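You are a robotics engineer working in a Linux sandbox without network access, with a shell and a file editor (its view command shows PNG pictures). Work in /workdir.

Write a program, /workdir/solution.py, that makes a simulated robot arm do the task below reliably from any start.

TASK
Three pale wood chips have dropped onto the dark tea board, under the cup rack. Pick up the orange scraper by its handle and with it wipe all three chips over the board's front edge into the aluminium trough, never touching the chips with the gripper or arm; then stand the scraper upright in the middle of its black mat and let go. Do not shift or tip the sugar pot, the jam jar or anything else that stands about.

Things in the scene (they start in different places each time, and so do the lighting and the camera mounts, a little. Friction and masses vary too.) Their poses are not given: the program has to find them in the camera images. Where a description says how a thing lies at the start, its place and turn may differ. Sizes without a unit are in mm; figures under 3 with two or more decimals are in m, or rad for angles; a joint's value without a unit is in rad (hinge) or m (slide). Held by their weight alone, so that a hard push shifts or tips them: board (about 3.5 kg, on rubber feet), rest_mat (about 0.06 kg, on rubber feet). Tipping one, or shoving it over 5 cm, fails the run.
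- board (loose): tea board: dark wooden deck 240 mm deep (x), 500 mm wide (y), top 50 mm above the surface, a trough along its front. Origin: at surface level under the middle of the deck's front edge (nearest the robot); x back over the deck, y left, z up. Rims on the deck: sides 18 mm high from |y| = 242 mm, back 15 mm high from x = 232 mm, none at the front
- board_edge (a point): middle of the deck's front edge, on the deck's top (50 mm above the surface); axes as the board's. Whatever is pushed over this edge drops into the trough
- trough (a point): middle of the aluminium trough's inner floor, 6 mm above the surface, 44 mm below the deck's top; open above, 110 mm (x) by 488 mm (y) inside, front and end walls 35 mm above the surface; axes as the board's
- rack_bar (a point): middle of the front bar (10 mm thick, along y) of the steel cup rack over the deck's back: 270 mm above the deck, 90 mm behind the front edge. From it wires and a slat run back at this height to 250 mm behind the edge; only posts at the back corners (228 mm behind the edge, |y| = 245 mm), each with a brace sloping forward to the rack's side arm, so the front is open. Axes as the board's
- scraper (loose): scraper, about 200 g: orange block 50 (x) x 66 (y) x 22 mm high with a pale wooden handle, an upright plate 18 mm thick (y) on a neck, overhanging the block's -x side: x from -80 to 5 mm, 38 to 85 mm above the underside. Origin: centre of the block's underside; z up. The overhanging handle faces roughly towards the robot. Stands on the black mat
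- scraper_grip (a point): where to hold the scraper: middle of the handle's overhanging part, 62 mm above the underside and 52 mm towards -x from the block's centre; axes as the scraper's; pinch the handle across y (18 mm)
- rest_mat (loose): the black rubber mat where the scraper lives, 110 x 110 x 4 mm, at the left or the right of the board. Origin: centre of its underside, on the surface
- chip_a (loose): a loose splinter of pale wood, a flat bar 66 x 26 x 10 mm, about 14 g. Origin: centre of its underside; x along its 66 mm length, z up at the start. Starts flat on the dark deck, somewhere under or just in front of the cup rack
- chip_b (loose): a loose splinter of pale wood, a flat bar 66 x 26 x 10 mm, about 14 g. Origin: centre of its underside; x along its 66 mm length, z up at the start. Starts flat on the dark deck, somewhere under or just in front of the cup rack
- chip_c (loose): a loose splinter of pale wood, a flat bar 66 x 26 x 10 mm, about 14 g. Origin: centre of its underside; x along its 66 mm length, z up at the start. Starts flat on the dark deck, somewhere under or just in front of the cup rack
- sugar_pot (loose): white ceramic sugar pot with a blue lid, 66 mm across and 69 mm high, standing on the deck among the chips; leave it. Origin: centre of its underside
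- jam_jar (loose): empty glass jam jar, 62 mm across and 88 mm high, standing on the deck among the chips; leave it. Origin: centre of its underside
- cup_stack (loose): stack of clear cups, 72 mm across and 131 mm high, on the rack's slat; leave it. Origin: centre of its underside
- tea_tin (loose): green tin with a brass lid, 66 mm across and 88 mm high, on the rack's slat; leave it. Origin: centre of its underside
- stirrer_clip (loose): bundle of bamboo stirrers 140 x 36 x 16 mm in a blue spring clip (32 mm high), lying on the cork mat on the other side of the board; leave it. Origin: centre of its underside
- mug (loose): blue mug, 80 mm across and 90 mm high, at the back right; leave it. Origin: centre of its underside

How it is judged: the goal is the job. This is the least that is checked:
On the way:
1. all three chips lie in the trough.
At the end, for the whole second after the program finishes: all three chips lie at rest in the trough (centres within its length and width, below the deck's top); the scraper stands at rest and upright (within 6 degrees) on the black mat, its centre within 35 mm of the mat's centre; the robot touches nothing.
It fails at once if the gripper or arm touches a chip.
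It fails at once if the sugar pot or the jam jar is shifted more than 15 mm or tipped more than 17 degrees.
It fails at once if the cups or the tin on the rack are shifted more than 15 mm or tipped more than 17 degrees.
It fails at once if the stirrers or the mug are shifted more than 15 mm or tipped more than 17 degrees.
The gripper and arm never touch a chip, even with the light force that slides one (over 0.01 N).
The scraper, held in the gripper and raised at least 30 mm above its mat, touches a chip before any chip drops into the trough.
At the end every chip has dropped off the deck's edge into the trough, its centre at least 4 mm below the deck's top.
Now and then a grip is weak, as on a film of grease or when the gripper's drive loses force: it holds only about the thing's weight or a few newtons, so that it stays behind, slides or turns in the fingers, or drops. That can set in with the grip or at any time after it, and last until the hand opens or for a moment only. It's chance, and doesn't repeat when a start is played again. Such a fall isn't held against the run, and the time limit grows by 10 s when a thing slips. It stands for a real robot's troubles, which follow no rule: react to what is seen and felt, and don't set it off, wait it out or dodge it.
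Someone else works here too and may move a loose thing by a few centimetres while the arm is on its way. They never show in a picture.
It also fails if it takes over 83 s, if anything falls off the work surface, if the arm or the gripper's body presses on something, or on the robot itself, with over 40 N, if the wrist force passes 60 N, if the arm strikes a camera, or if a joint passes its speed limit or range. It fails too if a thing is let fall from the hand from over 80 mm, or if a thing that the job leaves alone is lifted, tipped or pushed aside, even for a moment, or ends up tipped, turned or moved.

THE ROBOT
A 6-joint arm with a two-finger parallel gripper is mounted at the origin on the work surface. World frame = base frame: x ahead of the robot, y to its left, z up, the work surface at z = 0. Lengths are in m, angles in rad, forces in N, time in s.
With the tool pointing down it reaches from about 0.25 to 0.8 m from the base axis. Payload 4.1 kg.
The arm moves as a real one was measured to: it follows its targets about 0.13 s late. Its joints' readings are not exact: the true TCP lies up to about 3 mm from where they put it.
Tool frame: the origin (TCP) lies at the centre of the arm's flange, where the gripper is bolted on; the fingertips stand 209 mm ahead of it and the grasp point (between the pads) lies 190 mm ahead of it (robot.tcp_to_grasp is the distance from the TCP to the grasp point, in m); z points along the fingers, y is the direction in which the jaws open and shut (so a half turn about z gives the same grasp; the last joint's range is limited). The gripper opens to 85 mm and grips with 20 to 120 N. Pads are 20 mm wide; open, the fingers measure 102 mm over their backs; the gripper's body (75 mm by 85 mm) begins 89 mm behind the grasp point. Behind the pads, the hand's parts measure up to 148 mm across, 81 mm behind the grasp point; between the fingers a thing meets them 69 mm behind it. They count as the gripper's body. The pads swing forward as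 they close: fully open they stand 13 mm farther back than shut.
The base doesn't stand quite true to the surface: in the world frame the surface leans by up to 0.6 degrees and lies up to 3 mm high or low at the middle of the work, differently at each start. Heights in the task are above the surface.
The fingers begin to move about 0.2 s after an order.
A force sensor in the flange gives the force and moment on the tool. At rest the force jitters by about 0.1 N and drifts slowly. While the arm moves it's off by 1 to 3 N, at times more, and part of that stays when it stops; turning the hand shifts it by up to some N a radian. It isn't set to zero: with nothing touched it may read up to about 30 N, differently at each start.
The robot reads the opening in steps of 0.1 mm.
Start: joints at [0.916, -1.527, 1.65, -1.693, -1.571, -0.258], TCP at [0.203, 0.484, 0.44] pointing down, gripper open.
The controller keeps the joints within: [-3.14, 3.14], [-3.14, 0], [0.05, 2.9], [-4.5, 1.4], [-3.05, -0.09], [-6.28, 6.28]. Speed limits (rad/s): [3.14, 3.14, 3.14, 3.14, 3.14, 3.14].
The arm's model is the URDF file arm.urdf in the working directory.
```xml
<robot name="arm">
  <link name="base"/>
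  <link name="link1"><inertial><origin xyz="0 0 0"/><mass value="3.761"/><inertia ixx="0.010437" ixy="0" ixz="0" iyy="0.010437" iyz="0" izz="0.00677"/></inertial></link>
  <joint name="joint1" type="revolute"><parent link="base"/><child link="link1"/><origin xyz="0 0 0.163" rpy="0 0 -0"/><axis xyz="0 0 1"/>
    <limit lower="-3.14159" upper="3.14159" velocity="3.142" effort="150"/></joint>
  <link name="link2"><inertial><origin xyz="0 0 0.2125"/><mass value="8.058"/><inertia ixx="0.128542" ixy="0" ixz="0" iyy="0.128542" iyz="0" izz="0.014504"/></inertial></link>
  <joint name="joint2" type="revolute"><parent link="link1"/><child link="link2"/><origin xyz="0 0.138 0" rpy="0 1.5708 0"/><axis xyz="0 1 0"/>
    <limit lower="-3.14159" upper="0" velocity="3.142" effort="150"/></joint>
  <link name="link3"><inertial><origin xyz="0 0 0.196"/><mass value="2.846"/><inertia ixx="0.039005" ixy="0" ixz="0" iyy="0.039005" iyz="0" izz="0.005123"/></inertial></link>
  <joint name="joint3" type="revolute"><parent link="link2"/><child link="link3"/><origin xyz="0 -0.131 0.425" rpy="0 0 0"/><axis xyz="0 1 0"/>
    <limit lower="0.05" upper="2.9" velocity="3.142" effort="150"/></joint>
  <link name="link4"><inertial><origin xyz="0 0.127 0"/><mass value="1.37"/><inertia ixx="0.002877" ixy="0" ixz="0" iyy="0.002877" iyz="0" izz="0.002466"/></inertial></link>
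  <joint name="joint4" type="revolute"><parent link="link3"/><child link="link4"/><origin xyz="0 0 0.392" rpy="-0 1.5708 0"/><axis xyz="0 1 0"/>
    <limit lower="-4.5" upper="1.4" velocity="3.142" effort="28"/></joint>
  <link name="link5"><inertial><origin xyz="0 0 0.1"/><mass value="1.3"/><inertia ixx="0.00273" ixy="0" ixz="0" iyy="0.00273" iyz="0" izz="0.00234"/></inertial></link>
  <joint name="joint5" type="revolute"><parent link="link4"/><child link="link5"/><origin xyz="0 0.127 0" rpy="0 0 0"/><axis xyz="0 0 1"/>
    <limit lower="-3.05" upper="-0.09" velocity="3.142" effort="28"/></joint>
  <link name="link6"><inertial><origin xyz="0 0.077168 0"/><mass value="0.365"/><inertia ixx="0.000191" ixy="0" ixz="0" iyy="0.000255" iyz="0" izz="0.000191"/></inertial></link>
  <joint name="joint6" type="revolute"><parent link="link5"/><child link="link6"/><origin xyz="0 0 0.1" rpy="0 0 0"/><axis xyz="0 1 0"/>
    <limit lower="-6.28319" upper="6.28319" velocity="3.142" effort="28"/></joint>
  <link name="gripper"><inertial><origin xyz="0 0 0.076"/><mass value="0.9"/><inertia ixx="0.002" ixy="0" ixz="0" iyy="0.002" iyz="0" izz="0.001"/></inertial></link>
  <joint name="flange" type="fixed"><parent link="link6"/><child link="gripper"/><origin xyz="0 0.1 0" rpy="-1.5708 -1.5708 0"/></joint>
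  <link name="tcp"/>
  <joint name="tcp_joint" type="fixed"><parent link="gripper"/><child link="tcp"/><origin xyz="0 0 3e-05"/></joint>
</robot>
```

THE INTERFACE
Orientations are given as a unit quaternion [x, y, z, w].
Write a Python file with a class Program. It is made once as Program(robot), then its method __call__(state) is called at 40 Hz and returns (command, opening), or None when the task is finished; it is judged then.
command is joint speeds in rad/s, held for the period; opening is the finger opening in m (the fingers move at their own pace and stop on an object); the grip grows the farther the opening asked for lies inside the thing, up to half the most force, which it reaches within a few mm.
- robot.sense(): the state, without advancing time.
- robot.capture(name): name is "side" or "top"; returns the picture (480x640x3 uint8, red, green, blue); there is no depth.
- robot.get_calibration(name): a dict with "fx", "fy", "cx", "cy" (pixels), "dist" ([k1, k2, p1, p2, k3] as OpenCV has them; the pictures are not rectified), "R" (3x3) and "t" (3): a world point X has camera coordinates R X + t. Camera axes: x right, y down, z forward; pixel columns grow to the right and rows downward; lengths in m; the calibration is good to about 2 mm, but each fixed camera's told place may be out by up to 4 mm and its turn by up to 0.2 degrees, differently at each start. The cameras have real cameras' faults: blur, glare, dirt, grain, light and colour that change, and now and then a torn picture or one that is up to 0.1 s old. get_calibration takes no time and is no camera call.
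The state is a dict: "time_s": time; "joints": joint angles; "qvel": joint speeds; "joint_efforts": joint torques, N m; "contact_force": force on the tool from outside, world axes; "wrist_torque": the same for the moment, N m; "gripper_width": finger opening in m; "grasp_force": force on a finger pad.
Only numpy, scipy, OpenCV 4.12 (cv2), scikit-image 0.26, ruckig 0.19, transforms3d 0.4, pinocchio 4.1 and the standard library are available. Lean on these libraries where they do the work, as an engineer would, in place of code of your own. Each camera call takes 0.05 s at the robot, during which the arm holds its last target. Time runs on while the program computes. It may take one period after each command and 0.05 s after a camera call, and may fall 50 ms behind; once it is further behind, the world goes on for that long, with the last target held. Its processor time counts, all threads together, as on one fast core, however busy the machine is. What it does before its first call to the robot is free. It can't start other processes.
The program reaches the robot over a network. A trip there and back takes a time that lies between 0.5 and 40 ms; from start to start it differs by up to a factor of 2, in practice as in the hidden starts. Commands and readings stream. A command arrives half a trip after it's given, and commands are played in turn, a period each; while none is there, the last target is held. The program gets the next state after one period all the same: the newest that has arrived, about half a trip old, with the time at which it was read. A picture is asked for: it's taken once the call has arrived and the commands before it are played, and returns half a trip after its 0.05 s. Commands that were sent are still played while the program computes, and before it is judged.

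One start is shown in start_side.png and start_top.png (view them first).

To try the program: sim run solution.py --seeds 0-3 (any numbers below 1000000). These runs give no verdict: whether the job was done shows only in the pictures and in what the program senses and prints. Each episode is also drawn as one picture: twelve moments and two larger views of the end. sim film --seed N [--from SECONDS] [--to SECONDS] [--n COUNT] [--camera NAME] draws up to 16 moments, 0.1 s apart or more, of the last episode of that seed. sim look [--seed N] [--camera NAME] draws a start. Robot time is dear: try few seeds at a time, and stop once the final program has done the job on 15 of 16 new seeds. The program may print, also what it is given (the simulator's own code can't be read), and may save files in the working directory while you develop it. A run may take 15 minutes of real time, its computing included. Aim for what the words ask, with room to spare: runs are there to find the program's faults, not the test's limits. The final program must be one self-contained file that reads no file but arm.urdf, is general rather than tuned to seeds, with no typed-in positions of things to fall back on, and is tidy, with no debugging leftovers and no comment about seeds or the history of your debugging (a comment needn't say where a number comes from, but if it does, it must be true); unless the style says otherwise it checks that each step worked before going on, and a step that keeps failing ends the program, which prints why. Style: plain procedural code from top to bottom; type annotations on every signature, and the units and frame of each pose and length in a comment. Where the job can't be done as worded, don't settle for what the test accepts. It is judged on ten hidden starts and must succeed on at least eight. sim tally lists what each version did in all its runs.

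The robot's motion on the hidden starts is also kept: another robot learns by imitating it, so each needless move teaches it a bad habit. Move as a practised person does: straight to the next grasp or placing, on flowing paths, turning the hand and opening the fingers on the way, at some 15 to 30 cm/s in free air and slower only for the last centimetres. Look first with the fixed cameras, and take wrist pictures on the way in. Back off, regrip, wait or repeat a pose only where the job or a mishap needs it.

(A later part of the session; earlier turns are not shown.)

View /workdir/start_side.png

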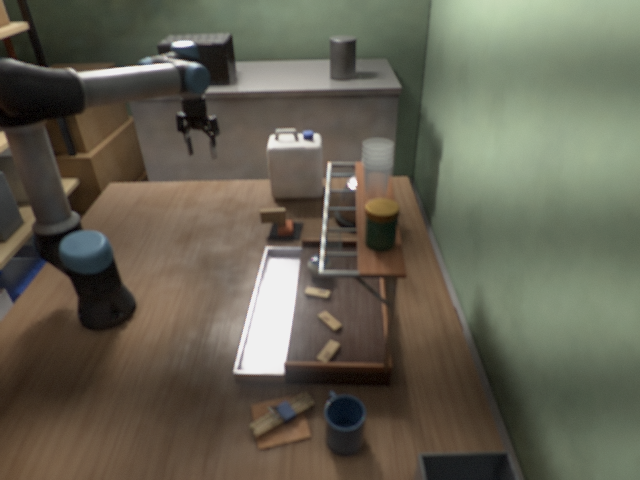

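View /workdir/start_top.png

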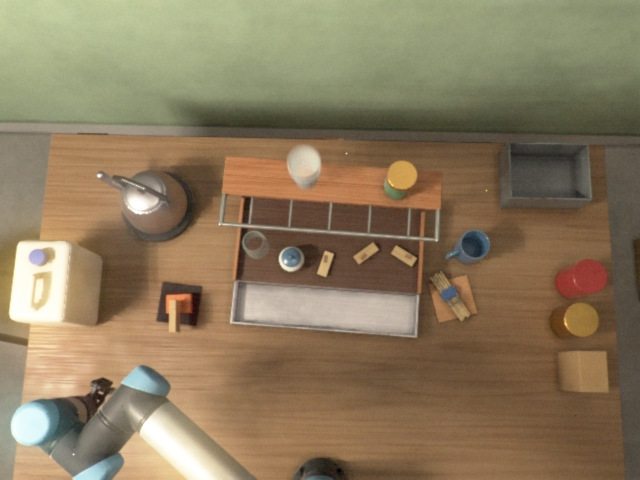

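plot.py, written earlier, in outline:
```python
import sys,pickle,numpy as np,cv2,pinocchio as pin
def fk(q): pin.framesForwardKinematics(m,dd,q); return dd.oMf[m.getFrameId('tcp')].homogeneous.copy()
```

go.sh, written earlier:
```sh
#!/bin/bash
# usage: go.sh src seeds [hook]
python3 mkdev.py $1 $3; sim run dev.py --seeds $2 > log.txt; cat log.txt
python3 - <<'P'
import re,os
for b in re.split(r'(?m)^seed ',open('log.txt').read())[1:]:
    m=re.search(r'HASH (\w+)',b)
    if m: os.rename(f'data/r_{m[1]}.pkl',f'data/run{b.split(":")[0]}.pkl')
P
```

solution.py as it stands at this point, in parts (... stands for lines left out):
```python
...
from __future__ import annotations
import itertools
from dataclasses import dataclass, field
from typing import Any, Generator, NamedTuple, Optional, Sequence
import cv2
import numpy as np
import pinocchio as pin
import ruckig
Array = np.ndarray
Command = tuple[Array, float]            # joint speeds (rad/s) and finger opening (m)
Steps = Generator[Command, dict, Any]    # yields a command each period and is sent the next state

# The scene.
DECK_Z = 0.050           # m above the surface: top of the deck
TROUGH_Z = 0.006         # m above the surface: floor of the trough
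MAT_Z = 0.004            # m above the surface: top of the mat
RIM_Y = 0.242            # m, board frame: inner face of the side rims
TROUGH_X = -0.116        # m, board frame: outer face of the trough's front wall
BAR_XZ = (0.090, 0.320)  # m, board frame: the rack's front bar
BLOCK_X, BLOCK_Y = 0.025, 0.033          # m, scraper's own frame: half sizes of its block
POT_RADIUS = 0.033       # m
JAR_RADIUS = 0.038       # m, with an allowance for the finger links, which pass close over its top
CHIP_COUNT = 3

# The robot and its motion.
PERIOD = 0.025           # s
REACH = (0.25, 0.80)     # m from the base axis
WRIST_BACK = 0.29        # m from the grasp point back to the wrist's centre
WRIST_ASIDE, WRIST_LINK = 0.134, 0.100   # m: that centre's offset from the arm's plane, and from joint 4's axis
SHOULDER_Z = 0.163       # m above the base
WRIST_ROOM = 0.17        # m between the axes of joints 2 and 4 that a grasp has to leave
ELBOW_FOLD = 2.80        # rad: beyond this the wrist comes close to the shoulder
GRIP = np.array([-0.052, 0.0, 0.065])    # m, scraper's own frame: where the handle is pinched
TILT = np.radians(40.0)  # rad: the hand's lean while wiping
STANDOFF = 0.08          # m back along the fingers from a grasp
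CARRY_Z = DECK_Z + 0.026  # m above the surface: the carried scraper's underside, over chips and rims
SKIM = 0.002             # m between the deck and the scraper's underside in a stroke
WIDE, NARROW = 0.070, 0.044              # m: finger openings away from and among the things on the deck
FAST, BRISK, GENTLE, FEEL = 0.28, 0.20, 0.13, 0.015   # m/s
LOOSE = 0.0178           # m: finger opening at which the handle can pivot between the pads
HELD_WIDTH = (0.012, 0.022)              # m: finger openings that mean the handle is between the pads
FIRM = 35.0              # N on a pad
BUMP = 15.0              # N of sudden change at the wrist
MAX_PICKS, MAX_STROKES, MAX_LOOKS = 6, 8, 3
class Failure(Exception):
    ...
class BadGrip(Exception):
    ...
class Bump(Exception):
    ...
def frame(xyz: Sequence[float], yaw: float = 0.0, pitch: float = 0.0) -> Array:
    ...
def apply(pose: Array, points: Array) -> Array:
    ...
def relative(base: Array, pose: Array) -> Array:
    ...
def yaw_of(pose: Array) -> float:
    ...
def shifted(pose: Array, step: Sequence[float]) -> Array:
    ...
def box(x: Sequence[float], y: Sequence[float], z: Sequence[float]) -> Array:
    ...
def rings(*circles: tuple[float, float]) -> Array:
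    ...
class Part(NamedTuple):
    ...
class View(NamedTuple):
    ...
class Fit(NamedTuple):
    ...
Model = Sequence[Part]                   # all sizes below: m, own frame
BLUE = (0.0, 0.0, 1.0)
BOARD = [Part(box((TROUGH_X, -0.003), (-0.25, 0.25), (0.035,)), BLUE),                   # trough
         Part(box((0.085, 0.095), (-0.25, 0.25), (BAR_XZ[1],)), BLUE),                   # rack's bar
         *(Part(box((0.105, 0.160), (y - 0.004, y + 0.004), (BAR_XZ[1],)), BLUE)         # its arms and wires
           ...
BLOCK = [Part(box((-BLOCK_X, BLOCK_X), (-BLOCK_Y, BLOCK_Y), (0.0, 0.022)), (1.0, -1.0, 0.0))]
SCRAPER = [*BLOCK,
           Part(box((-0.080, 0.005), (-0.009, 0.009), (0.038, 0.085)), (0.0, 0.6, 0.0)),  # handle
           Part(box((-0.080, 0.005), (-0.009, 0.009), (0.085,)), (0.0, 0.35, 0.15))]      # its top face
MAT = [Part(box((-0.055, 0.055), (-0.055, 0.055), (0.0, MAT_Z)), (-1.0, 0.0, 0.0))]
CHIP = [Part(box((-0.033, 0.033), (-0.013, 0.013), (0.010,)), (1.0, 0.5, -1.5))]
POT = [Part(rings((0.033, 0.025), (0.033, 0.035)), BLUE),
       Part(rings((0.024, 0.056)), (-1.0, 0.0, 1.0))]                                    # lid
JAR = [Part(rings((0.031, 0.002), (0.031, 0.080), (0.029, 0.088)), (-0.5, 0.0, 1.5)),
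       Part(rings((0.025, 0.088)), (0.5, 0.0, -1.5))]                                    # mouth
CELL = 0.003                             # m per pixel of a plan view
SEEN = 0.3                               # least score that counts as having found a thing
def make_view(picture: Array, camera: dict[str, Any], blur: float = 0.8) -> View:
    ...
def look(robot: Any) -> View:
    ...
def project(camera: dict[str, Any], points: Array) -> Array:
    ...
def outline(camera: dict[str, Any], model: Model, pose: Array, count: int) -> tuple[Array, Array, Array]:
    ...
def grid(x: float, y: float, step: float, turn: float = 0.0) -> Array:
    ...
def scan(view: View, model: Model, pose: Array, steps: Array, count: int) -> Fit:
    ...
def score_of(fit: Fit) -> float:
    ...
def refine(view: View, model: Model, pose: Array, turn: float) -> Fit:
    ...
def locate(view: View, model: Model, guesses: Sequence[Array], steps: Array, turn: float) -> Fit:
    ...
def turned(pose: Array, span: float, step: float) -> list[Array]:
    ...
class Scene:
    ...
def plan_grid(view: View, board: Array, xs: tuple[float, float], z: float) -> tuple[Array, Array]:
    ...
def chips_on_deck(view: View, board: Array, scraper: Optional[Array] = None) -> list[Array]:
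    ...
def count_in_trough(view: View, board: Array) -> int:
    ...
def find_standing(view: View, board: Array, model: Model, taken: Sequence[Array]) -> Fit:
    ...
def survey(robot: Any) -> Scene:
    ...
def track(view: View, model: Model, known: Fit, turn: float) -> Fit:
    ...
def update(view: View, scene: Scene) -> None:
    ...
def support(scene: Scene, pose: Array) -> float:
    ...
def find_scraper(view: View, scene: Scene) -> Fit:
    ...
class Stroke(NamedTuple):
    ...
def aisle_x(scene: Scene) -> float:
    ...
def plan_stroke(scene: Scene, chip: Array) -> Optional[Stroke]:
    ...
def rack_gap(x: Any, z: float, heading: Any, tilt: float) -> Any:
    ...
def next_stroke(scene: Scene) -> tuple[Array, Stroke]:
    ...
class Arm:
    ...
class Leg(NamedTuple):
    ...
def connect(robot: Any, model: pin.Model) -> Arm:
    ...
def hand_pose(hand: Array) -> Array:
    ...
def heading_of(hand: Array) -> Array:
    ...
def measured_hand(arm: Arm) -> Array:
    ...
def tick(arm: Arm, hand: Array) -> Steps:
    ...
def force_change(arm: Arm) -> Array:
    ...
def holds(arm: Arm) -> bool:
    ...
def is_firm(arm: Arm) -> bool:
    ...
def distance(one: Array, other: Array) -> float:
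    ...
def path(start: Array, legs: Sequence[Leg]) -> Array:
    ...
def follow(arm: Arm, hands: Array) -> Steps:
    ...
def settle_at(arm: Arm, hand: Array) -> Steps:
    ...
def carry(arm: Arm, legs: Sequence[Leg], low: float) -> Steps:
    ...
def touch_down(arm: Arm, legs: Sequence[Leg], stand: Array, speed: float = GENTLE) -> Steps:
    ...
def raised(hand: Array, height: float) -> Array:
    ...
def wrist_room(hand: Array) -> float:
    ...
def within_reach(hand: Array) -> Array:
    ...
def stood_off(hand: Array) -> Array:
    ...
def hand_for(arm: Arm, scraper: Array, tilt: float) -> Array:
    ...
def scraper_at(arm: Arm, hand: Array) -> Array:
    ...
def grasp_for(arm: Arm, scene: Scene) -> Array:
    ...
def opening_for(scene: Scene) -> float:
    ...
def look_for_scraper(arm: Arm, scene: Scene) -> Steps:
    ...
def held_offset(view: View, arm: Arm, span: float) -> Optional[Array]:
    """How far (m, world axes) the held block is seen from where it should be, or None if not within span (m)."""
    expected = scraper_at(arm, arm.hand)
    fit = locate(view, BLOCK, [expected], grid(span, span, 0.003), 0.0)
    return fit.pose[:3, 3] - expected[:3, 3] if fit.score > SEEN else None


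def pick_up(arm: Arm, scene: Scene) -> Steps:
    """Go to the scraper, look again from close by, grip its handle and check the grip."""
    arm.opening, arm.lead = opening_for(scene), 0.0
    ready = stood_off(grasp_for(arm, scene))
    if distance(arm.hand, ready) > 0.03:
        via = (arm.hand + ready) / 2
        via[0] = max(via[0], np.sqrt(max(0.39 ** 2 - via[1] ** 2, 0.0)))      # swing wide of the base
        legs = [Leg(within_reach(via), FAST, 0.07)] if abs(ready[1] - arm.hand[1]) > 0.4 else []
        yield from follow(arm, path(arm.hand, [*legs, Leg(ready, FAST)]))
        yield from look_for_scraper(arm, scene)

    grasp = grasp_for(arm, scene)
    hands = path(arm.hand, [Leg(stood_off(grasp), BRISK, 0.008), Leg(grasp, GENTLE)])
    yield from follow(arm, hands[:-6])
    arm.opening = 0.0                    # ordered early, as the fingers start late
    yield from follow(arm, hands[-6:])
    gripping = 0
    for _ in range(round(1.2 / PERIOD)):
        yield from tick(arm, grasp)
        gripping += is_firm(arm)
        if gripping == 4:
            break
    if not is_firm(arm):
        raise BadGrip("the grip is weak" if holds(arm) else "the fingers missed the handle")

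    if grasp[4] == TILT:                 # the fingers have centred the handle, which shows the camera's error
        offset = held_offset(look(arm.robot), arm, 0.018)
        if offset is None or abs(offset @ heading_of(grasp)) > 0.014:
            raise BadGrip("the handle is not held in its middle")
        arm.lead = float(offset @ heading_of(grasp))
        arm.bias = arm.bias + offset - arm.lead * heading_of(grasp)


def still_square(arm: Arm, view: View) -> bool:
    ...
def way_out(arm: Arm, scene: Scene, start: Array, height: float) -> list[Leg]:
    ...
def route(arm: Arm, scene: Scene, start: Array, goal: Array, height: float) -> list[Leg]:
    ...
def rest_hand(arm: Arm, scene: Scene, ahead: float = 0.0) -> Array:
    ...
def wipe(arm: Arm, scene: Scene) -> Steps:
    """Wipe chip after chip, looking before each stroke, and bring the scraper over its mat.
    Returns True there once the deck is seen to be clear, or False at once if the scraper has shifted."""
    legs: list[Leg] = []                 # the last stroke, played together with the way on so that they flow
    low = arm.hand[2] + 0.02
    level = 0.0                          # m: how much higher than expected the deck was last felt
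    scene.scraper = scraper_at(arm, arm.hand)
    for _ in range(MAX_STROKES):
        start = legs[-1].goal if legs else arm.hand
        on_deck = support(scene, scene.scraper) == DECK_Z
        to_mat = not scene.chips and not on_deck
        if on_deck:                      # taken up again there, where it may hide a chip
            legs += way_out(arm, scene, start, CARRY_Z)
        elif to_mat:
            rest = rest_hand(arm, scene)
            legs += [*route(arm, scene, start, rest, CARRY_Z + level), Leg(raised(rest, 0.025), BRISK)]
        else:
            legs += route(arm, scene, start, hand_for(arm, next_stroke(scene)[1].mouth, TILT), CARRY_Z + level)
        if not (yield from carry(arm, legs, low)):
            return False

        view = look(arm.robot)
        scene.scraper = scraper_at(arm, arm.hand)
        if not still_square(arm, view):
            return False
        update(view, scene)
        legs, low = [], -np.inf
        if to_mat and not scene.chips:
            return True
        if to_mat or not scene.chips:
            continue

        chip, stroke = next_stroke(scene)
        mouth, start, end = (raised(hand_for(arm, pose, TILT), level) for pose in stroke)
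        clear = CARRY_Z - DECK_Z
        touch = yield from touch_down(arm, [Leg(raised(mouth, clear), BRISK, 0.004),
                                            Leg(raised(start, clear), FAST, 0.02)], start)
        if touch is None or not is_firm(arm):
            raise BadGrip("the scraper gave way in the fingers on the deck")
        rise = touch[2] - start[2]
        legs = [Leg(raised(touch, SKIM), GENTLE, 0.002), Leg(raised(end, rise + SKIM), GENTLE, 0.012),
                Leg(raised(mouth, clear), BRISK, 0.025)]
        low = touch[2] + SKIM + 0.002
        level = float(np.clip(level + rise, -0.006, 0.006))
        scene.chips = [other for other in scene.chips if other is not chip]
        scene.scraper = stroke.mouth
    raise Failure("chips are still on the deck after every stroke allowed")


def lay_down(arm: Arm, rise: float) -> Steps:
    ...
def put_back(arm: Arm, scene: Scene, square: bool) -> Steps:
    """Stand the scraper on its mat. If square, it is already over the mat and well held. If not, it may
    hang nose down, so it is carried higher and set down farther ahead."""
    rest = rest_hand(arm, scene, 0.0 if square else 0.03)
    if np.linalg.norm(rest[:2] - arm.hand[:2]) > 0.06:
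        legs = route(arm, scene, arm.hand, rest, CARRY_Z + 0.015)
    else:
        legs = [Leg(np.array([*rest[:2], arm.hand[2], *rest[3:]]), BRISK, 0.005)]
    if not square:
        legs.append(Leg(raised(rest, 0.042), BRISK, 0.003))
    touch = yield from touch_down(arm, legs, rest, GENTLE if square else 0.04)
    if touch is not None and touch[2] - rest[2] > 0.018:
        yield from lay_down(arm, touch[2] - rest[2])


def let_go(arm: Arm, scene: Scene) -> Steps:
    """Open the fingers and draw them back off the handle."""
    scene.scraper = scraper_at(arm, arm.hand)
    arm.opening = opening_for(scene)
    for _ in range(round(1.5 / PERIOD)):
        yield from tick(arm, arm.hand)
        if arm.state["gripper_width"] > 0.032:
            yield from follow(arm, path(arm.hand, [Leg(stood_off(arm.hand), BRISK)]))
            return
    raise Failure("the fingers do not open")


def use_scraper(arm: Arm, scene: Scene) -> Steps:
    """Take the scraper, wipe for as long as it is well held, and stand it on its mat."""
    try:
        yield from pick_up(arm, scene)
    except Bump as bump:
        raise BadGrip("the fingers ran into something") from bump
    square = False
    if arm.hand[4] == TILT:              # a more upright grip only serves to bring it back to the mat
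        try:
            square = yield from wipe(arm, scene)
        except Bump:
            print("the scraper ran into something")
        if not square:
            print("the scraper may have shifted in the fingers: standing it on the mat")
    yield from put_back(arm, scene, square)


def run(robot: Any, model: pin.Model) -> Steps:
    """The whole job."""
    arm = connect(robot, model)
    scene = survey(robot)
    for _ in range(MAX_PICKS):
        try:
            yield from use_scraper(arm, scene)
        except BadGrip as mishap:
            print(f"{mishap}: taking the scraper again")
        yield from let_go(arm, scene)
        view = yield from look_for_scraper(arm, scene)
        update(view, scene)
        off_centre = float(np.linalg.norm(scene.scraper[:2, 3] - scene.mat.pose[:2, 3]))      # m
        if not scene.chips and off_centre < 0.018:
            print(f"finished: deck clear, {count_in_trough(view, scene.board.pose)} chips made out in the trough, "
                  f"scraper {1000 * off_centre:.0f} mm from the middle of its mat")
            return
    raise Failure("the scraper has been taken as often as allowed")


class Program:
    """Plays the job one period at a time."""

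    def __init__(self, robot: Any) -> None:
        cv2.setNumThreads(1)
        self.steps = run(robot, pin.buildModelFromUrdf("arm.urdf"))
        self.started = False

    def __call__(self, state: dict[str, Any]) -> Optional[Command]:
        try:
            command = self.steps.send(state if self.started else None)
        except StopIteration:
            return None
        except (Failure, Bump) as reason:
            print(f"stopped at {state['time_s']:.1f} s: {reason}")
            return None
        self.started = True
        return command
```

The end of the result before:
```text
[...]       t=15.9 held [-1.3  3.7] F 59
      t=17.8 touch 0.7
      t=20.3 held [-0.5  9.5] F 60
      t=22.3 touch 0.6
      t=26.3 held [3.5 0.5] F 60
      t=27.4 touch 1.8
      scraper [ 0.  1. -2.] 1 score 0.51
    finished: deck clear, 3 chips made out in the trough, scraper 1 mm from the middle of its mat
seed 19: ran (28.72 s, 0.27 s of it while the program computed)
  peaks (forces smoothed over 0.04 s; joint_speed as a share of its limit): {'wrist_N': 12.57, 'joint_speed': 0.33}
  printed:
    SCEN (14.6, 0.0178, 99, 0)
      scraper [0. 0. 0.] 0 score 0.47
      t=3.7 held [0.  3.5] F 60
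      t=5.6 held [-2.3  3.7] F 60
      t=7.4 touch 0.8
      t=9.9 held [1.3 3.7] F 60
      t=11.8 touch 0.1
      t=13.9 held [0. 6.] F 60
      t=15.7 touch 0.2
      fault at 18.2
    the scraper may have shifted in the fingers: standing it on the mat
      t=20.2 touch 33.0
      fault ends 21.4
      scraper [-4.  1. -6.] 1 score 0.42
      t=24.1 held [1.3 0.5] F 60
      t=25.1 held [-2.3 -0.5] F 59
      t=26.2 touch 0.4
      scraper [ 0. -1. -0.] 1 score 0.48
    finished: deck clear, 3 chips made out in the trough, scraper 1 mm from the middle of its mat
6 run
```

```bash
cd /workdir; cat > t6.py <<'E'
import pickle,numpy as np,cv2,glob
n=0
def feat(i): 
    g=np.log(cv2.GaussianBlur(i[...,1].astype(np.float32),(0,0),1)+5); return np.clip(cv2.Sobel(g,cv2.CV_32F,1,0),-.5,.5)
for f in sorted(glob.glob('data/s*.pkl'))+sorted(glob.glob('data/run*.pkl')):
    d=pickle.load(open(f,'rb'))
    for name,P in ([('top',d['top']),('side',d['side'])] if 'top' in d else [('run',[p[2] for p in d['pics']])]):
        F=np.array([feat(p) for p in P]); med=np.median(F,0)
        for k in range(len(P)):
            n+=1
            c=np.array([(np.roll(F[k],x,1)*med).sum(1).reshape(-1,8).sum(1) for x in range(-40,41)])
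            sh=c.argmax(0)-40; ok=c.max(0)>.5*(med*med).sum(1).reshape(-1,8).sum(1)
            bad=np.where((sh!=0)&ok&(c.max(0)>1.3*c[40]))[0]
            if len(bad)>1: print(f,name,k,bad*8,sh[bad])
print(n)
E
python3 t6.py
```

```text
data/run0.pkl run 0 [424 432] [7 7]
data/run0.pkl run 9 [464 472] [18 30]
data/run1.pkl run 11 [464 472] [15 25]
data/run1.pkl run 13 [464 472] [ 34 -16]
data/run10.pkl run 2 [448 456 464 472] [-12 -14 -11 -11]
data/run10.pkl run 6 [448 456] [-6 -5]
data/run18.pkl run 0 [400 408] [3 4]
data/run4.pkl run 7 [456 472] [-14  26]
347
```

```bash
cd /workdir; python3 - <<'E'
s=open('solution.py').read()
def rep(a,b):
    global s
    assert s.count(a)==1,a
    s=s.replace(a,b)
def between(a,b,new):
    global s
    i=s.index(a); j=s.index(b,i); s=s[:i]+new+s[j:]
between("def pick_up","    gripping = 0",'''def around_handle(arm: Arm, scene: Scene) -> bool:
    """Whether the hand is already about where it would grip the scraper."""
    return distance(arm.hand, grasp_for(arm, scene)) < 0.025


def approach(arm: Arm, scene: Scene) -> Steps:
    """Go to just short of the scraper's handle and look again from there."""
    arm.opening = opening_for(scene)
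    ready = stood_off(grasp_for(arm, scene))
    if distance(arm.hand, ready) > 0.03:
        legs = [Leg(ready, FAST)]
        if abs(ready[1] - arm.hand[1]) > 0.4:
            via = (arm.hand + ready) / 2
            via[0] = max(via[0], np.sqrt(max(SWING ** 2 - via[1] ** 2, 0.0)))
            legs.insert(0, Leg(within_reach(via), FAST, 0.07))
        yield from follow(arm, path(arm.hand, legs))
        yield from look_for_scraper(arm, scene)


def pick_up(arm: Arm, scene: Scene) -> Steps:
    """Grip the scraper's handle and check the grip."""
    legs = []
    if not around_handle(arm, scene):
        yield from approach(arm, scene)
        legs.append(Leg(stood_off(grasp_for(arm, scene)), BRISK, 0.008))
    grasp = grasp_for(arm, scene)
    hands = path(arm.hand, [*legs, Leg(grasp, GENTLE)])
    yield from follow(arm, hands[:-6])
    arm.opening = 0.0                    # ordered early, as the fingers start late
    yield from follow(arm, hands[-6:])
''')
rep("ELBOW_FOLD =","SWING = 0.39             # m from the base axis at which the hand passes the base\nELBOW_FOLD =")
rep('''def wipe(''','''def way_to_mat(arm: Arm, scene: Scene, start: Array, rest: Array, height: float, hover: float) -> list[Leg]:
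    """Legs from a hand to hover (m) above the hand rest; from afar the way is at height (m above the surface)."""
    above = raised(rest, hover)
    if np.linalg.norm(rest[:2] - start[:2]) > 0.07:
        return [*route(arm, scene, start, rest, height), Leg(above, BRISK, 0.004)]
    return [Leg(raised(start, max(above[2] - start[2], 0.0)), BRISK, 0.01), Leg(above, BRISK, 0.004)]


def wipe(''')
rep('''            rest = rest_hand(arm, scene)
            legs += [*route(arm, scene, start, rest, CARRY_Z + level), Leg(raised(rest, 0.025), BRISK)]
''','''            legs += way_to_mat(arm, scene, start, rest_hand(arm, scene), CARRY_Z + level, HOVER)
''')
rep("SKIM = ","HOVER = 0.025            # m between the mat and the scraper's underside for the last look\nSKIM = ")
between("    if np.linalg.norm(rest[:2] - arm.hand[:2]) > 0.06:","    touch = yield from touch_down(arm, legs, rest",'''    legs = way_to_mat(arm, scene, arm.hand, rest, CARRY_Z + 0.015, HOVER if square else 0.05)
''')
between("def let_go","class Program",'''def let_go(arm: Arm, scene: Scene) -> Steps:
    """Open the fingers until they are clear of the handle."""
    scene.scraper = scraper_at(arm, arm.hand)
    arm.opening, arm.lead = NARROW, 0.0
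    for _ in range(round(1.5 / PERIOD)):
        yield from tick(arm, arm.hand)
        if arm.state["gripper_width"] > 0.035:
            return
    raise Failure("the fingers do not open")


def use_scraper(arm: Arm, scene: Scene) -> Steps:
    """Take the scraper, wipe for as long as it is well held, and stand it on its mat.
    Returns whether all that went without mishap."""
    try:
        yield from pick_up(arm, scene)
    except Bump as bump:
        raise BadGrip("the fingers ran into something") from bump
    square = False
    if arm.hand[4] == TILT:              # a more upright grip only serves to bring it back to the mat
        try:
            square = yield from wipe(arm, scene)
        except Bump:
            print("the scraper ran into something")
        if not square:
            print("the scraper may have shifted in the fingers: standing it on the mat")
    yield from put_back(arm, scene, square)
    return square


def off_centre(scene: Scene) -> float:
    """Level distance (m) of the scraper from the middle of its mat."""
    return float(np.linalg.norm(scene.scraper[:2, 3] - scene.mat.pose[:2, 3]))


def job_done(scene: Scene) -> bool:
    """Whether the deck is clear and the scraper stands in the middle of its mat."""
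    return not scene.chips and off_centre(scene) < 0.02


def can_regrip(arm: Arm, scene: Scene) -> bool:
    """Look whether the scraper is still needed and stands between the open fingers."""
    fit = find_scraper(look(arm.robot), scene)
    if fit.score < SEEN:
        return False
    scene.scraper = fit.pose
    return around_handle(arm, scene) and not job_done(scene)


def run(robot: Any, model: pin.Model) -> Steps:
    """The whole job."""
    arm = connect(robot, model)
    scene = survey(robot)
    for _ in range(MAX_PICKS):
        smooth = False
        try:
            smooth = yield from use_scraper(arm, scene)
        except BadGrip as mishap:
            print(f"{mishap}: taking the scraper again")
        still_held = holds(arm)
        yield from let_go(arm, scene)
        if not smooth and still_held and can_regrip(arm, scene):
            continue
        yield from follow(arm, path(arm.hand, [Leg(stood_off(arm.hand), BRISK)]))
        view = yield from look_for_scraper(arm, scene)
        update(view, scene)
        if job_done(scene):
            print(f"finished: deck clear, {count_in_trough(view, scene.board.pose)} chips made out in the trough, "
                  f"scraper {1000 * off_centre(scene):.0f} mm from the middle of its mat")
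            return
    raise Failure("the scraper has been taken as often as allowed")


''')
open('solution.py','w').write(s)
E
sed -n '/planning a stroke/,$p' solution.py | head -330; awk 'length>120' solution.py
```

```text
# ---------------------------------------------------------------- planning a stroke

class Stroke(NamedTuple):
    """World poses of the scraper at deck level, on one straight line."""
    mouth: Array                         # over the trough, where the line is entered and left
    start: Array                         # behind the chip
    end: Array                           # pushing face past the deck's edge


def aisle_x(scene: Scene) -> float:
    """The x (m, board frame) along which the carried scraper can pass in front of the pot and the jar."""
    nearest = min(relative(scene.board.pose, fit.pose)[0, 3] for fit in (scene.pot, scene.jar))
    return min(-0.025, nearest - POT_RADIUS - BLOCK_X - 0.022)


def plan_stroke(scene: Scene, chip: Array) -> Optional[Stroke]:
    """The straightest, best centred stroke for a chip (world pose) that keeps clear of the pot, the jar,
    the rims and the rack, or None. Positions in here are level, in m, in the board frame."""
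    board = scene.board.pose
    heading, offset = (a.ravel() for a in np.meshgrid(np.radians(np.arange(-40, 41, 2.5)), np.linspace(-0.02, 0.02, 21)))
    along = np.stack([np.cos(heading), np.sin(heading)], axis=1)
    across = along[:, ::-1] * (-1, 1)
    centre = relative(board, chip)[:2, 3]
    corners = apply(relative(board, chip), CHIP[0].corners)[:, :2] - centre
    behind = (along @ corners.T).max(axis=1) + BLOCK_X + 0.012
    start = centre + offset[:, None] * across + behind[:, None] * along
    end_x = BLOCK_X * along[:, 0] - BLOCK_Y * np.abs(along[:, 1]) - 0.012
    end, mouth = (start + ((x - start[:, 0]) / along[:, 0])[:, None] * along
                  for x in (end_x, np.minimum(aisle_x(scene), end_x - 0.02)))

    gaps = []                            # (gap, wanted gap)
    for fit, radius in ((scene.pot, POT_RADIUS), (scene.jar, JAR_RADIUS)):
        for tip, half_width, allowance in ((start + BLOCK_X * along, BLOCK_Y, 0.0),
                                           (centre, (across @ corners.T).max(axis=1), 0.008)):
            away = relative(board, fit.pose)[:2, 3] - tip
            gap = np.hypot(np.maximum((away * along).sum(axis=1), 0.0),
                           np.maximum(np.abs((away * across).sum(axis=1)) - half_width, 0.0)) - radius
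            gaps.append((gap + allowance, 0.025))
    side = BLOCK_Y * along[:, 0] + BLOCK_X * np.abs(along[:, 1])
    gaps.append((RIM_Y - side - np.maximum(np.abs(start[:, 1]), np.abs(end[:, 1])), 0.016))
    gaps.append((rack_gap(start[:, 0] + GRIP[0] * along[:, 0], CARRY_Z + GRIP[2], heading, TILT), 0.010))
    for other in scene.chips:
        if other is not chip:
            away = apply(relative(board, other), CHIP[0].corners * [[[1.0]], [[0.5]]]).reshape(-1, 1, 3)[..., :2] - start
            gap = np.maximum(np.abs((away * along).sum(axis=2)) - BLOCK_X, np.abs((away * across).sum(axis=2)) - BLOCK_Y)
            gaps.append((gap.min(axis=0), 0.010))

    cost = (offset / 0.02) ** 2 + (heading / 0.15) ** 2
    for gap, wanted in gaps:
        cost += np.where(gap > 0.002, (np.maximum(wanted - gap, 0.0) / 0.007) ** 2, np.inf)
    best = int(cost.argmin())
    if np.isinf(cost[best]):
        return None
    return Stroke(*(board @ frame((*spots[best], DECK_Z), heading[best]) for spots in (mouth, start, end)))


def rack_gap(x: Any, z: float, heading: Any, tilt: float) -> Any:
    """Gap (m) between the rack's bar and a hand with its grasp point at x, z (m, board frame),
    headed (rad, board frame) and tilted (rad) as given. x and heading may be arrays."""
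    lean = np.arctan(np.tan(tilt) * np.cos(heading))
    return (BAR_XZ[0] - x) * np.cos(lean) + (BAR_XZ[1] - z) * np.sin(lean) - 0.05


def next_stroke(scene: Scene) -> tuple[Array, Stroke]:
    """The chip (world pose) nearest the scraper sideways that can be wiped, and its stroke."""
    distances = [abs(relative(scene.board.pose, chip)[1, 3] - relative(scene.board.pose, scene.scraper)[1, 3])
                 for chip in scene.chips]
    for index in np.argsort(distances):
        stroke = plan_stroke(scene, scene.chips[index])
        if stroke is not None:
            return scene.chips[index], stroke
    raise Failure("there is no room to get the scraper behind the remaining chips")


# ---------------------------------------------------------------- moving the arm

@dataclass
class Arm:
    """The robot, its kinematics and what it was last told."""
    robot: Any
    model: pin.Model
    data: pin.Data
    flange: Array                        # pose of the TCP in the grasp point's frame
    state: dict[str, Any]
    joints: Array                        # rad, commanded
    hand: Array                          # commanded
    opening: float                       # m, commanded
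    bias: Array                          # m, world axes: the hand as the camera sees it, less as the joints say
    lead: float = 0.0                    # m along the heading: how far ahead of its usual place the held block sits
    forces: list[Array] = field(default_factory=list)        # N, world axes: the latest wrist readings


class Leg(NamedTuple):
    """A straight piece of a path."""
    goal: Array                          # a hand
    speed: float                         # m/s
    blend: float = 0.0                   # m before the goal at which the next leg sets in


def connect(robot: Any, model: pin.Model) -> Arm:
    """Set up the arm's record, taking that of the two equal grasps which needs the smaller turn."""
    state = robot.sense()
    arm = Arm(robot, model, model.createData(), frame((0, 0, -robot.tcp_to_grasp)), state,
              np.array(state["joints"]), np.zeros(5), WIDE, np.zeros(3))
    if abs(measured_hand(arm)[3]) > np.pi / 2:
        arm.flange = arm.flange @ frame((0, 0, 0), np.pi)
    arm.hand = measured_hand(arm)
    return arm


def hand_pose(hand: Array) -> Array:
    """World pose of the grasp point, z along the fingers."""
    return frame(hand[:3], hand[3], np.pi - hand[4])


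def heading_of(hand: Array) -> Array:
    """Level unit vector (world axes) along a hand's heading."""
    return np.array([np.cos(hand[3]), np.sin(hand[3]), 0.0])


def measured_hand(arm: Arm) -> Array:
    """The hand according to the latest joint readings."""
    pin.framesForwardKinematics(arm.model, arm.data, np.asarray(arm.state["joints"]))
    pose = arm.data.oMf[arm.model.getFrameId("tcp")].homogeneous @ np.linalg.inv(arm.flange)
    fingers = shifted(pose, (0, 0, 0, -yaw_of(pose)))[:3, 2]
    return np.array([*pose[:3, 3], yaw_of(pose), np.arctan2(fingers[0], -fingers[2])])


def tick(arm: Arm, hand: Array) -> Steps:
    """Spend one period bringing the arm's target to a hand."""
    goal, tcp, joints = pin.SE3(hand_pose(hand) @ arm.flange), arm.model.getFrameId("tcp"), arm.joints.copy()
    for _ in range(3):
        pin.framesForwardKinematics(arm.model, arm.data, joints)
        error = pin.log6(arm.data.oMf[tcp].actInv(goal)).vector
        joints += np.linalg.solve(pin.computeFrameJacobian(arm.model, arm.data, joints, tcp), error)
    room = np.minimum(joints - arm.model.lowerPositionLimit, arm.model.upperPositionLimit - joints)
    if room.min() < 0.01 or joints[2] > ELBOW_FOLD:
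        raise Failure("the way leads out of the arm's range")
    speeds = (joints - arm.joints) / PERIOD
    speeds /= max(1.0, np.abs(speeds / (0.75 * arm.model.velocityLimit)).max())
    arm.joints, arm.hand = arm.joints + speeds * PERIOD, hand
    arm.state = yield speeds, arm.opening
    arm.forces = [*arm.forces[-15:], np.asarray(arm.state["contact_force"])]


def force_change(arm: Arm) -> Array:
    """Wrist force (N, world axes) over its recent level, which removes the sensor's offset and drift."""
    return arm.forces[-1] - np.median(arm.forces, axis=0)


def holds(arm: Arm) -> bool:
    """Whether the fingers stand as they do with the handle between them."""
    return HELD_WIDTH[0] < arm.state["gripper_width"] < HELD_WIDTH[1]


def is_firm(arm: Arm) -> bool:
    """Whether the handle is between the fingers and they press on it properly."""
    return holds(arm) and arm.state["grasp_force"] > FIRM


def distance(one: Array, other: Array) -> float:
    """Distance (m) between two hands, a radian of turn counting as 0.25 m."""
    return float(np.linalg.norm((other - one) * (1, 1, 1, 0.25, 0.25)))


def path(start: Array, legs: Sequence[Leg]) -> Array:
    """One hand per period, from a hand along the legs. Legs overlap in time, which rounds the corners."""
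    pieces, begin, here = [], 0, start
    for leg in legs:
        length = max(distance(here, leg.goal), 1e-6)
        request, profile = ruckig.InputParameter(1), ruckig.Trajectory(1)
        request.target_position = [length]
        request.max_velocity, request.max_acceleration, request.max_jerk = [leg.speed], [0.9], [8.0]
        ruckig.Ruckig(1).calculate(request, profile)
        times = np.minimum(np.arange(PERIOD, profile.duration + 1.001 * PERIOD, PERIOD), profile.duration)
        gone = np.array([profile.at_time(t)[0][0] for t in times])
        pieces.append((begin, np.outer(gone / length, leg.goal - here)))
        begin, here = begin + int(np.sum(length - gone > leg.blend)), leg.goal
    hands = np.tile(start, (max(first + len(piece) for first, piece in pieces), 1))
    for first, piece in pieces:
        hands[first:first + len(piece)] += piece
        hands[first + len(piece):] += piece[-1]
    return hands


def follow(arm: Arm, hands: Array) -> Steps:
    """Play a path; at a bump, give way and raise Bump."""
    for hand in hands:
        yield from tick(arm, hand)
        if np.linalg.norm(force_change(arm)) > BUMP:
            yield from settle_at(arm, measured_hand(arm))
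            raise Bump("ran into something")


def settle_at(arm: Arm, hand: Array) -> Steps:
    """Bring the target, which runs ahead of the arm, quickly back to a hand."""
    goal = hand.copy()
    goal[3] = np.unwrap([arm.hand[3], hand[3]])[1]
    for between in np.linspace(arm.hand, goal, 4)[1:]:
        yield from tick(arm, between)


def carry(arm: Arm, legs: Sequence[Leg], low: float) -> Steps:
    """Move with the scraper; returns whether the grip stayed firm, and stops if not. Raises BadGrip if it is
    lost, or weakens with the grasp point below low (m, world frame), where it can be let go of on the spot."""
    for hand in path(arm.hand, legs):
        yield from follow(arm, [hand])
        if not holds(arm):
            raise BadGrip("the scraper slipped out of the fingers")
        if not is_firm(arm):
            if hand[2] < low:
                raise BadGrip("the grip is weak")
            return False
    return True


def touch_down(arm: Arm, legs: Sequence[Leg], stand: Array, speed: float = GENTLE) -> Steps:
    """Go along the legs, then lower the scraper at speed (m/s), and slowly at the last, until it is felt to touch.
    stand is the hand at which that is expected. Returns the hand at the touch, or None if the scraper gave way."""
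    moments = []                         # N m about the jaws' axis, along which a touch turns the hand
    for hand in path(arm.hand, [*legs, Leg(raised(stand, 0.007), speed, 0.001), Leg(raised(stand, -0.010), FEEL)]):
        yield from tick(arm, hand)
        moments = [*moments[-15:], hand_pose(hand)[:3, 1] @ arm.state["wrist_torque"]]
        change = force_change(arm)
        if not holds(arm):
            raise BadGrip("the scraper slipped out of the fingers")
        if np.linalg.norm(hand[:2] - stand[:2]) < 0.005 and change[2] > 2.0 and np.median(moments) - moments[-1] > 0.3:
            yield from settle_at(arm, np.array([*stand[:2], measured_hand(arm)[2], *stand[3:]]))
            return arm.hand
        if np.linalg.norm(change) > BUMP:
            yield from settle_at(arm, measured_hand(arm))
            raise Bump("ran into something")
    return None


def raised(hand: Array, height: float) -> Array:
    """A hand moved up by height (m)."""
    return hand + (0, 0, height, 0, 0)


def wrist_room(hand: Array) -> float:
    """Distance (m) between the axes of joints 2 and 4 for a hand; zero if it is too near the base axis."""
    pose = hand_pose(hand)
    wrist = apply(pose, np.array([0, 0, -WRIST_BACK]))
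    radius = np.hypot(wrist[0], wrist[1])
    if radius < 1.4 * WRIST_ASIDE:
        return 0.0
    plane = frame((0, 0, SHOULDER_Z), np.arctan2(wrist[1], wrist[0]) - np.arcsin(WRIST_ASIDE / radius))
    link = np.cross(pose[:3, 2], plane[:3, 1])
    joint4 = apply(np.linalg.inv(plane), wrist - WRIST_LINK * link / np.linalg.norm(link))
    return float(np.hypot(joint4[0], joint4[2]))


def within_reach(hand: Array) -> Array:
    """A hand with its tilt lessened, if need be, so that the wrist keeps away from the shoulder."""
    hand = hand.copy()
    while hand[4] > 0 and wrist_room(hand) < WRIST_ROOM:
        hand[4] = max(hand[4] - 0.02, 0.0)
    return hand


def stood_off(hand: Array) -> Array:
    """A hand drawn back along its fingers, clear of the handle."""
    return within_reach(np.array([*apply(hand_pose(hand), np.array([0, 0, -STANDOFF])), *hand[3:]]))


def hand_for(arm: Arm, scraper: Array, tilt: float) -> Array:
    """The hand, tilted as given (rad), that holds the scraper at a world pose as the camera would see it."""
    return np.array([*(apply(scraper, GRIP - (arm.lead, 0, 0)) - arm.bias), yaw_of(scraper), tilt])


def scraper_at(arm: Arm, hand: Array) -> Array:
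    """World pose of the scraper in a hand, as the camera should see it."""
    return frame(hand[:3] + arm.bias, hand[3]) @ frame((arm.lead, 0, 0) - GRIP)


# ---------------------------------------------------------------- the steps of the job

def grasp_for(arm: Arm, scene: Scene) -> Array:
    """The hand with which to take the scraper where it stands; more upright than for wiping if it must be."""
    hand = within_reach(hand_for(arm, scene.scraper, TILT if abs(yaw_of(scene.scraper)) < 1.0 else 0.0))
    local = relative(scene.board.pose, hand_pose(hand))
    if abs(local[1, 3]) < 0.3 and rack_gap(local[0, 3], local[2, 3], yaw_of(local), hand[4]) < 0.0:
        raise Failure("the rack is in the way of the scraper's handle")
    return hand


def opening_for(scene: Scene) -> float:
    """Finger opening (m) to use around the handle where the scraper stands."""
    return WIDE if abs(relative(scene.board.pose, scene.scraper)[1, 3]) > 0.3 else NARROW


def look_for_scraper(arm: Arm, scene: Scene) -> Steps:
    """Set scene.scraper from a new picture, which is returned. Moves the hand aside if it may be in the way."""
    for attempt in range(MAX_LOOKS):
        if attempt == MAX_LOOKS - 1 and relative(scene.board.pose, hand_pose(arm.hand))[0, 3] < 0.0:
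            aside = arm.hand + (0, -np.copysign(0.14, arm.hand[1]), 0.03, 0, 0)
            yield from follow(arm, path(arm.hand, [Leg(within_reach(aside), FAST)]))
        view = look(arm.robot)
        fit = find_scraper(view, scene)
        if fit.score > SEEN:
            scene.scraper = fit.pose
            return view
    raise Failure("cannot see the scraper standing upright")


def held_offset(view: View, arm: Arm, span: float) -> Optional[Array]:
    """How far (m, world axes) the held block is seen from where it should be, or None if not within span (m)."""
    expected = scraper_at(arm, arm.hand)
    fit = locate(view, BLOCK, [expected], grid(span, span, 0.003), 0.0)
    return fit.pose[:3, 3] - expected[:3, 3] if fit.score > SEEN else None


def around_handle(arm: Arm, scene: Scene) -> bool:
    """Whether the hand is already about where it would grip the scraper."""
    return distance(arm.hand, grasp_for(arm, scene)) < 0.025


def approach(arm: Arm, scene: Scene) -> Steps:
    """Go to just short of the scraper's handle and look again from there."""
    arm.opening = opening_for(scene)
    ready = stood_off(grasp_for(arm, scene))
    if distance(arm.hand, ready) > 0.03:
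        legs = [Leg(ready, FAST)]
        if abs(ready[1] - arm.hand[1]) > 0.4:
            via = (arm.hand + ready) / 2
            via[0] = max(via[0], np.sqrt(max(SWING ** 2 - via[1] ** 2, 0.0)))
            legs.insert(0, Leg(within_reach(via), FAST, 0.07))
        yield from follow(arm, path(arm.hand, legs))
        yield from look_for_scraper(arm, scene)
    heading, offset = (a.ravel() for a in np.meshgrid(np.radians(np.arange(-40, 41, 2.5)), np.linspace(-0.02, 0.02, 21)))
            away = apply(relative(board, other), CHIP[0].corners * [[[1.0]], [[0.5]]]).reshape(-1, 1, 3)[..., :2] - start
            gap = np.maximum(np.abs((away * along).sum(axis=2)) - BLOCK_X, np.abs((away * across).sum(axis=2)) - BLOCK_Y)
```

```bash
cd /workdir; python3 - <<'E'
s=open('solution.py').read()
def rep(a,b):
    global s
    assert s.count(a)==1,a
    s=s.replace(a,b)
def between(a,b,new):
    global s
    i=s.index(a); j=s.index(b,i); s=s[:i]+new+s[j:]
rep('''    heading, offset = (a.ravel() for a in np.meshgrid(np.radians(np.arange(-40, 41, 2.5)), np.linspace(-0.02, 0.02, 21)))
''','''    choices = np.meshgrid(np.radians(np.arange(-40, 41, 2.5)), np.linspace(-0.02, 0.02, 21))
    heading, offset = (choice.ravel() for choice in choices)     # rad, and m sideways from the chip's centre
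''')
rep('''    gaps = []                            # (gap, wanted gap)
    for fit, radius in ((scene.pot, POT_RADIUS), (scene.jar, JAR_RADIUS)):
''','''    gaps = []                            # (gap for each choice, wanted gap), m
    for fit, radius in ((scene.pot, POT_RADIUS), (scene.jar, JAR_RADIUS)):
        # The strips swept by the block and by the chip, which may pass a little closer.
''')
between("    gaps.append((rack_gap(","    cost = (offset",'''    gaps.append((BACK_X - start[:, 0] - BLOCK_X * along[:, 0] - BLOCK_Y * np.abs(along[:, 1]), 0.010))
    gaps.append((rack_gap(start[:, 0] + GRIP[0] * along[:, 0], CARRY_Z + GRIP[2], heading, TILT), 0.010))
    for other in scene.chips:            # the block must not come down on another chip
        if other is not chip:
            spots = box((-0.033, 0.0, 0.033), (-0.013, 0.013), (0.0,))
            away = apply(relative(board, other), spots)[:, None, :2] - start
            ahead, aside = (np.abs((away * axis).sum(axis=2)) for axis in (along, across))
            gaps.append((np.maximum(ahead - BLOCK_X, aside - BLOCK_Y).min(axis=0), 0.010))

''')
rep("return Stroke(*(board @ frame((*spots[best], DECK_Z), heading[best]) for spots in (mouth, start, end)))","return Stroke(*(board @ frame((*place[best], DECK_Z), heading[best]) for place in (mouth, start, end)))")
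rep("TROUGH_X = ","BACK_X = 0.232           # m, board frame: inner face of the back rim\nTROUGH_X = ")
rep("# N m about the jaws' axis, along which a touch turns the hand","# N m about the jaws' axis; a touch shows in this more cleanly than in force")
rep('''        if np.linalg.norm(hand[:2] - stand[:2]) < 0.005 and change[2] > 2.0 and np.median(moments) - moments[-1] > 0.3:
''','''        pressed = change[2] > 2.0 and np.median(moments) - moments[-1] > 0.3
        if pressed and np.linalg.norm(hand[:2] - stand[:2]) < 0.005:
''')
rep('''np.sin(lean) - 0.05
''','''np.sin(lean) - 0.05      # less both their radii
''')
open('solution.py','w').write(s)
E
cat > audit.py <<'E'
from plot import *
import solution as S
class R:
    def __init__(s,d): s.d=d
    def capture(s,n): return s.d['pics'][0][2]
    def get_calibration(s,n): return s.d['cal'][n]
for s in sys.argv[1:]:
    d=load(s); sc=S.survey(R(d)); c=d['cal']['top']; V=[S.make_view(p[2],c) for p in d['pics']]
    mv=[]
    for m,f in((S.BOARD,sc.board),(S.POT,sc.pot),(S.JAR,sc.jar),(S.MAT,sc.mat)):
        mv.append(round(1000*np.linalg.norm((S.refine(V[-1],m,f.pose,0).pose-S.refine(V[0],m,f.pose,0).pose)[:2,3]),1))
    worst=0
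    for v in V[1:]:
        for ch in S.chips_on_deck(v,sc.board.pose):
            if S.relative(sc.board.pose,ch)[0,3]>.02: worst=max(worst,min(np.linalg.norm((ch-o)[:2,3]) for o in sc.chips))
    print(s,'moved board/pot/jar/mat mm',[float(x) for x in mv],'chip shift %.0f'%(1000*worst),'q3max %.2f'%d['joints'][:,2].max(),'trough',S.count_in_trough(V[-1],sc.board.pose))
E
python3 audit.py $(seq 0 19)
(cat hook0.py hookf.py; echo "SPOOF=True; SCEN={20:(.2,.01795,99,0),21:(4.2,.01795,99,0),22:(2.5,.01795,99,0),23:(1.3,.01795,99,0)}") > h1.py; ./go.sh solution.py 20-23 h1.py | grep -v "HASH\|drawn"
```

```text
0 moved board/pot/jar/mat mm [0.0, 0.0, 0.0, 1.0] chip shift 1 q3max 2.69 trough 3
1 moved board/pot/jar/mat mm [0.0, 0.0, 0.0, 1.5] chip shift 48 q3max 2.69 trough 3
2 moved board/pot/jar/mat mm [0.0, 0.0, 0.5, 2.2] chip shift 1 q3max 2.59 trough 3
3 moved board/pot/jar/mat mm [0.0, 0.0, 0.0, 0.7] chip shift 0 q3max 2.56 trough 3
4 moved board/pot/jar/mat mm [0.5, 0.0, 0.0, 1.5] chip shift 1 q3max 2.72 trough 3
5 moved board/pot/jar/mat mm [0.0, 0.5, 0.0, 0.8] chip shift 1 q3max 2.66 trough 3
6 moved board/pot/jar/mat mm [0.5, 0.5, 0.5, 2.4] chip shift 2 q3max 2.56 trough 3
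7 moved board/pot/jar/mat mm [0.0, 0.0, 0.0, 1.4] chip shift 1 q3max 2.51 trough 3
8 moved board/pot/jar/mat mm [0.0, 0.5, 0.0, 1.4] chip shift 0 q3max 2.69 trough 3
9 moved board/pot/jar/mat mm [0.0, 0.0, 0.0, 2.8] chip shift 1 q3max 2.54 trough 3
10 moved board/pot/jar/mat mm [0.0, 0.5, 0.0, 0.5] chip shift 0 q3max 2.61 trough 3
11 moved board/pot/jar/mat mm [0.0, 0.0, 0.0, 0.5] chip shift 2 q3max 2.60 trough 3
12 moved board/pot/jar/mat mm [0.0, 0.5, 0.0, 0.7] chip shift 1 q3max 2.58 trough 3
13 moved board/pot/jar/mat mm [0.0, 0.5, 0.7, 0.5] chip shift 1 q3max 2.48 trough 3
14 moved board/pot/jar/mat mm [0.0, 0.0, 0.0, 1.3] chip shift 1 q3max 2.52 trough 3
15 moved board/pot/jar/mat mm [0.5, 0.0, 0.0, 0.7] chip shift 0 q3max 2.68 trough 3
16 moved board/pot/jar/mat mm [0.0, 0.0, 0.7, 2.1] chip shift 1 q3max 2.65 trough 3
17 moved board/pot/jar/mat mm [0.0, 0.0, 0.5, 0.7] chip shift 54 q3max 2.64 trough 3
18 moved board/pot/jar/mat mm [0.0, 0.0, 0.5, 3.4] chip shift 1 q3max 2.57 trough 3
19 moved board/pot/jar/mat mm [0.0, 0.0, 0.0, 1.5] chip shift 0 q3max 2.59 trough 3
seed 20: ran (33.09 s, 0.49 s of it while the program computed)
  peaks (forces smoothed over 0.04 s; joint_speed as a share of its limit): {'wrist_N': 9.54, 'joint_speed': 0.39}
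  printed:
    SCEN (0.2, 0.01795, 99, 0)
      scraper [-0.  0.  0.] 0 score 0.54
      t=3.4 held [-2.2 -5.3] F 60
      fault at 3.6
      t=5.3 held None F 60
      t=5.3 held None F 60
    the scraper may have shifted in the fingers: standing it on the mat
      t=9.3 touch None
      fault ends 9.3
      scraper [ 21. -94.   6.] -97 score 0.21
      scraper [-101.  -30.    6.] 39 score 0.32
      scraper [8. 2. 0.] -27 score 0.40
      t=14.3 held [3.  0.7] F 60
      t=16.2 held [-3.  3.] F 60
      t=17.8 touch 4.0
      t=19.9 held [0.7 3. ] F 60
      t=21.5 touch 1.3
      t=23.7 held [-1.3  3.7] F 60
      t=25.4 touch 2.0
      t=29.6 held [ 0.  -1.5] F 60
      t=30.6 touch 2.1
      scraper [ 3.  1. -2.] 1 score 0.53
    finished: deck clear, 3 chips made out in the trough, scraper 3 mm from the middle of its mat
seed 21: ran (18.68 s, 0.64 s of it while the program computed)
  peaks (forces smoothed over 0.04 s; joint_speed as a share of its limit): {'wrist_N': 3.91, 'joint_speed': 0.26}
  printed:
    SCEN (4.2, 0.01795, 99, 0)
      scraper [0. 0. 0.] 0 score 0.45
      t=3.9 held [0.7 8.3] F 60
      t=5.9 held [-5.3  3.7] F 60
      t=7.6 touch 2.9
      fault at 8.1
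      t=9.9 held None F 60
      t=9.9 held None F 60
    the scraper may have shifted in the fingers: standing it on the mat
      t=14.6 touch None
      fault ends 14.6
      scraper [57. 48.  6.] -3 score 0.23
      scraper [-121.   35.    6.] 108 score 0.28
      scraper [-105.   70.    6.] 172 score 0.29
      scraper [-102.  -73.    6.] -85 score 0.25
    stopped at 17.2 s: cannot see the scraper standing upright
seed 22: ran (17.88 s, 0.62 s of it while the program computed)
  peaks (forces smoothed over 0.04 s; joint_speed as a share of its limit): {'wrist_N': 3.87, 'joint_speed': 0.36}
  printed:
    SCEN (2.5, 0.01795, 99, 0)
      scraper [ 1. -1.  0.] -6 score 0.56
      t=3.9 held [ 0.7 -0.8] F 60
      t=5.6 held [-4.5  3. ] F 60
      fault at 6.5
      t=7.0 touch 8.9
      t=9.2 held None F 60
      t=9.2 held None F 60
    the scraper may have shifted in the fingers: standing it on the mat
      t=13.7 touch None
      fault ends 13.7
      scraper [-152. -107.    6.] 53 score 0.24
      scraper [-118.   -5.    6.] -62 score 0.27
      scraper [-94.   5.   6.] -28 score 0.25
      scraper [-34. -83.   6.] 86 score 0.20
    stopped at 16.4 s: cannot see the scraper standing upright
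seed 23: ran (16.72 s, 0.75 s of it while the program computed)
  peaks (forces smoothed over 0.04 s; joint_speed as a share of its limit): {'wrist_N': 2.88, 'joint_speed': 0.31}
  printed:
    SCEN (1.3, 0.01795, 99, 0)
      scraper [1. 1. 0.] 0 score 0.33
      t=5.7 held [ 0.5 -3.7] F 60
      fault at 7.0
      t=8.1 held None F 60
      t=8.1 held None F 60
    the scraper may have shifted in the fingers: standing it on the mat
      t=12.6 touch None
      fault ends 12.6
      scraper [ 22. 114.   6.] -4 score 0.15
      scraper [-106.  -49.    6.] 51 score 0.18
      scraper [-106.  -46.    6.] 52 score 0.18
      scraper [-138.  127.    6.] -139 score 0.17
    stopped at 15.2 s: cannot see the scraper standing upright
4 run
```

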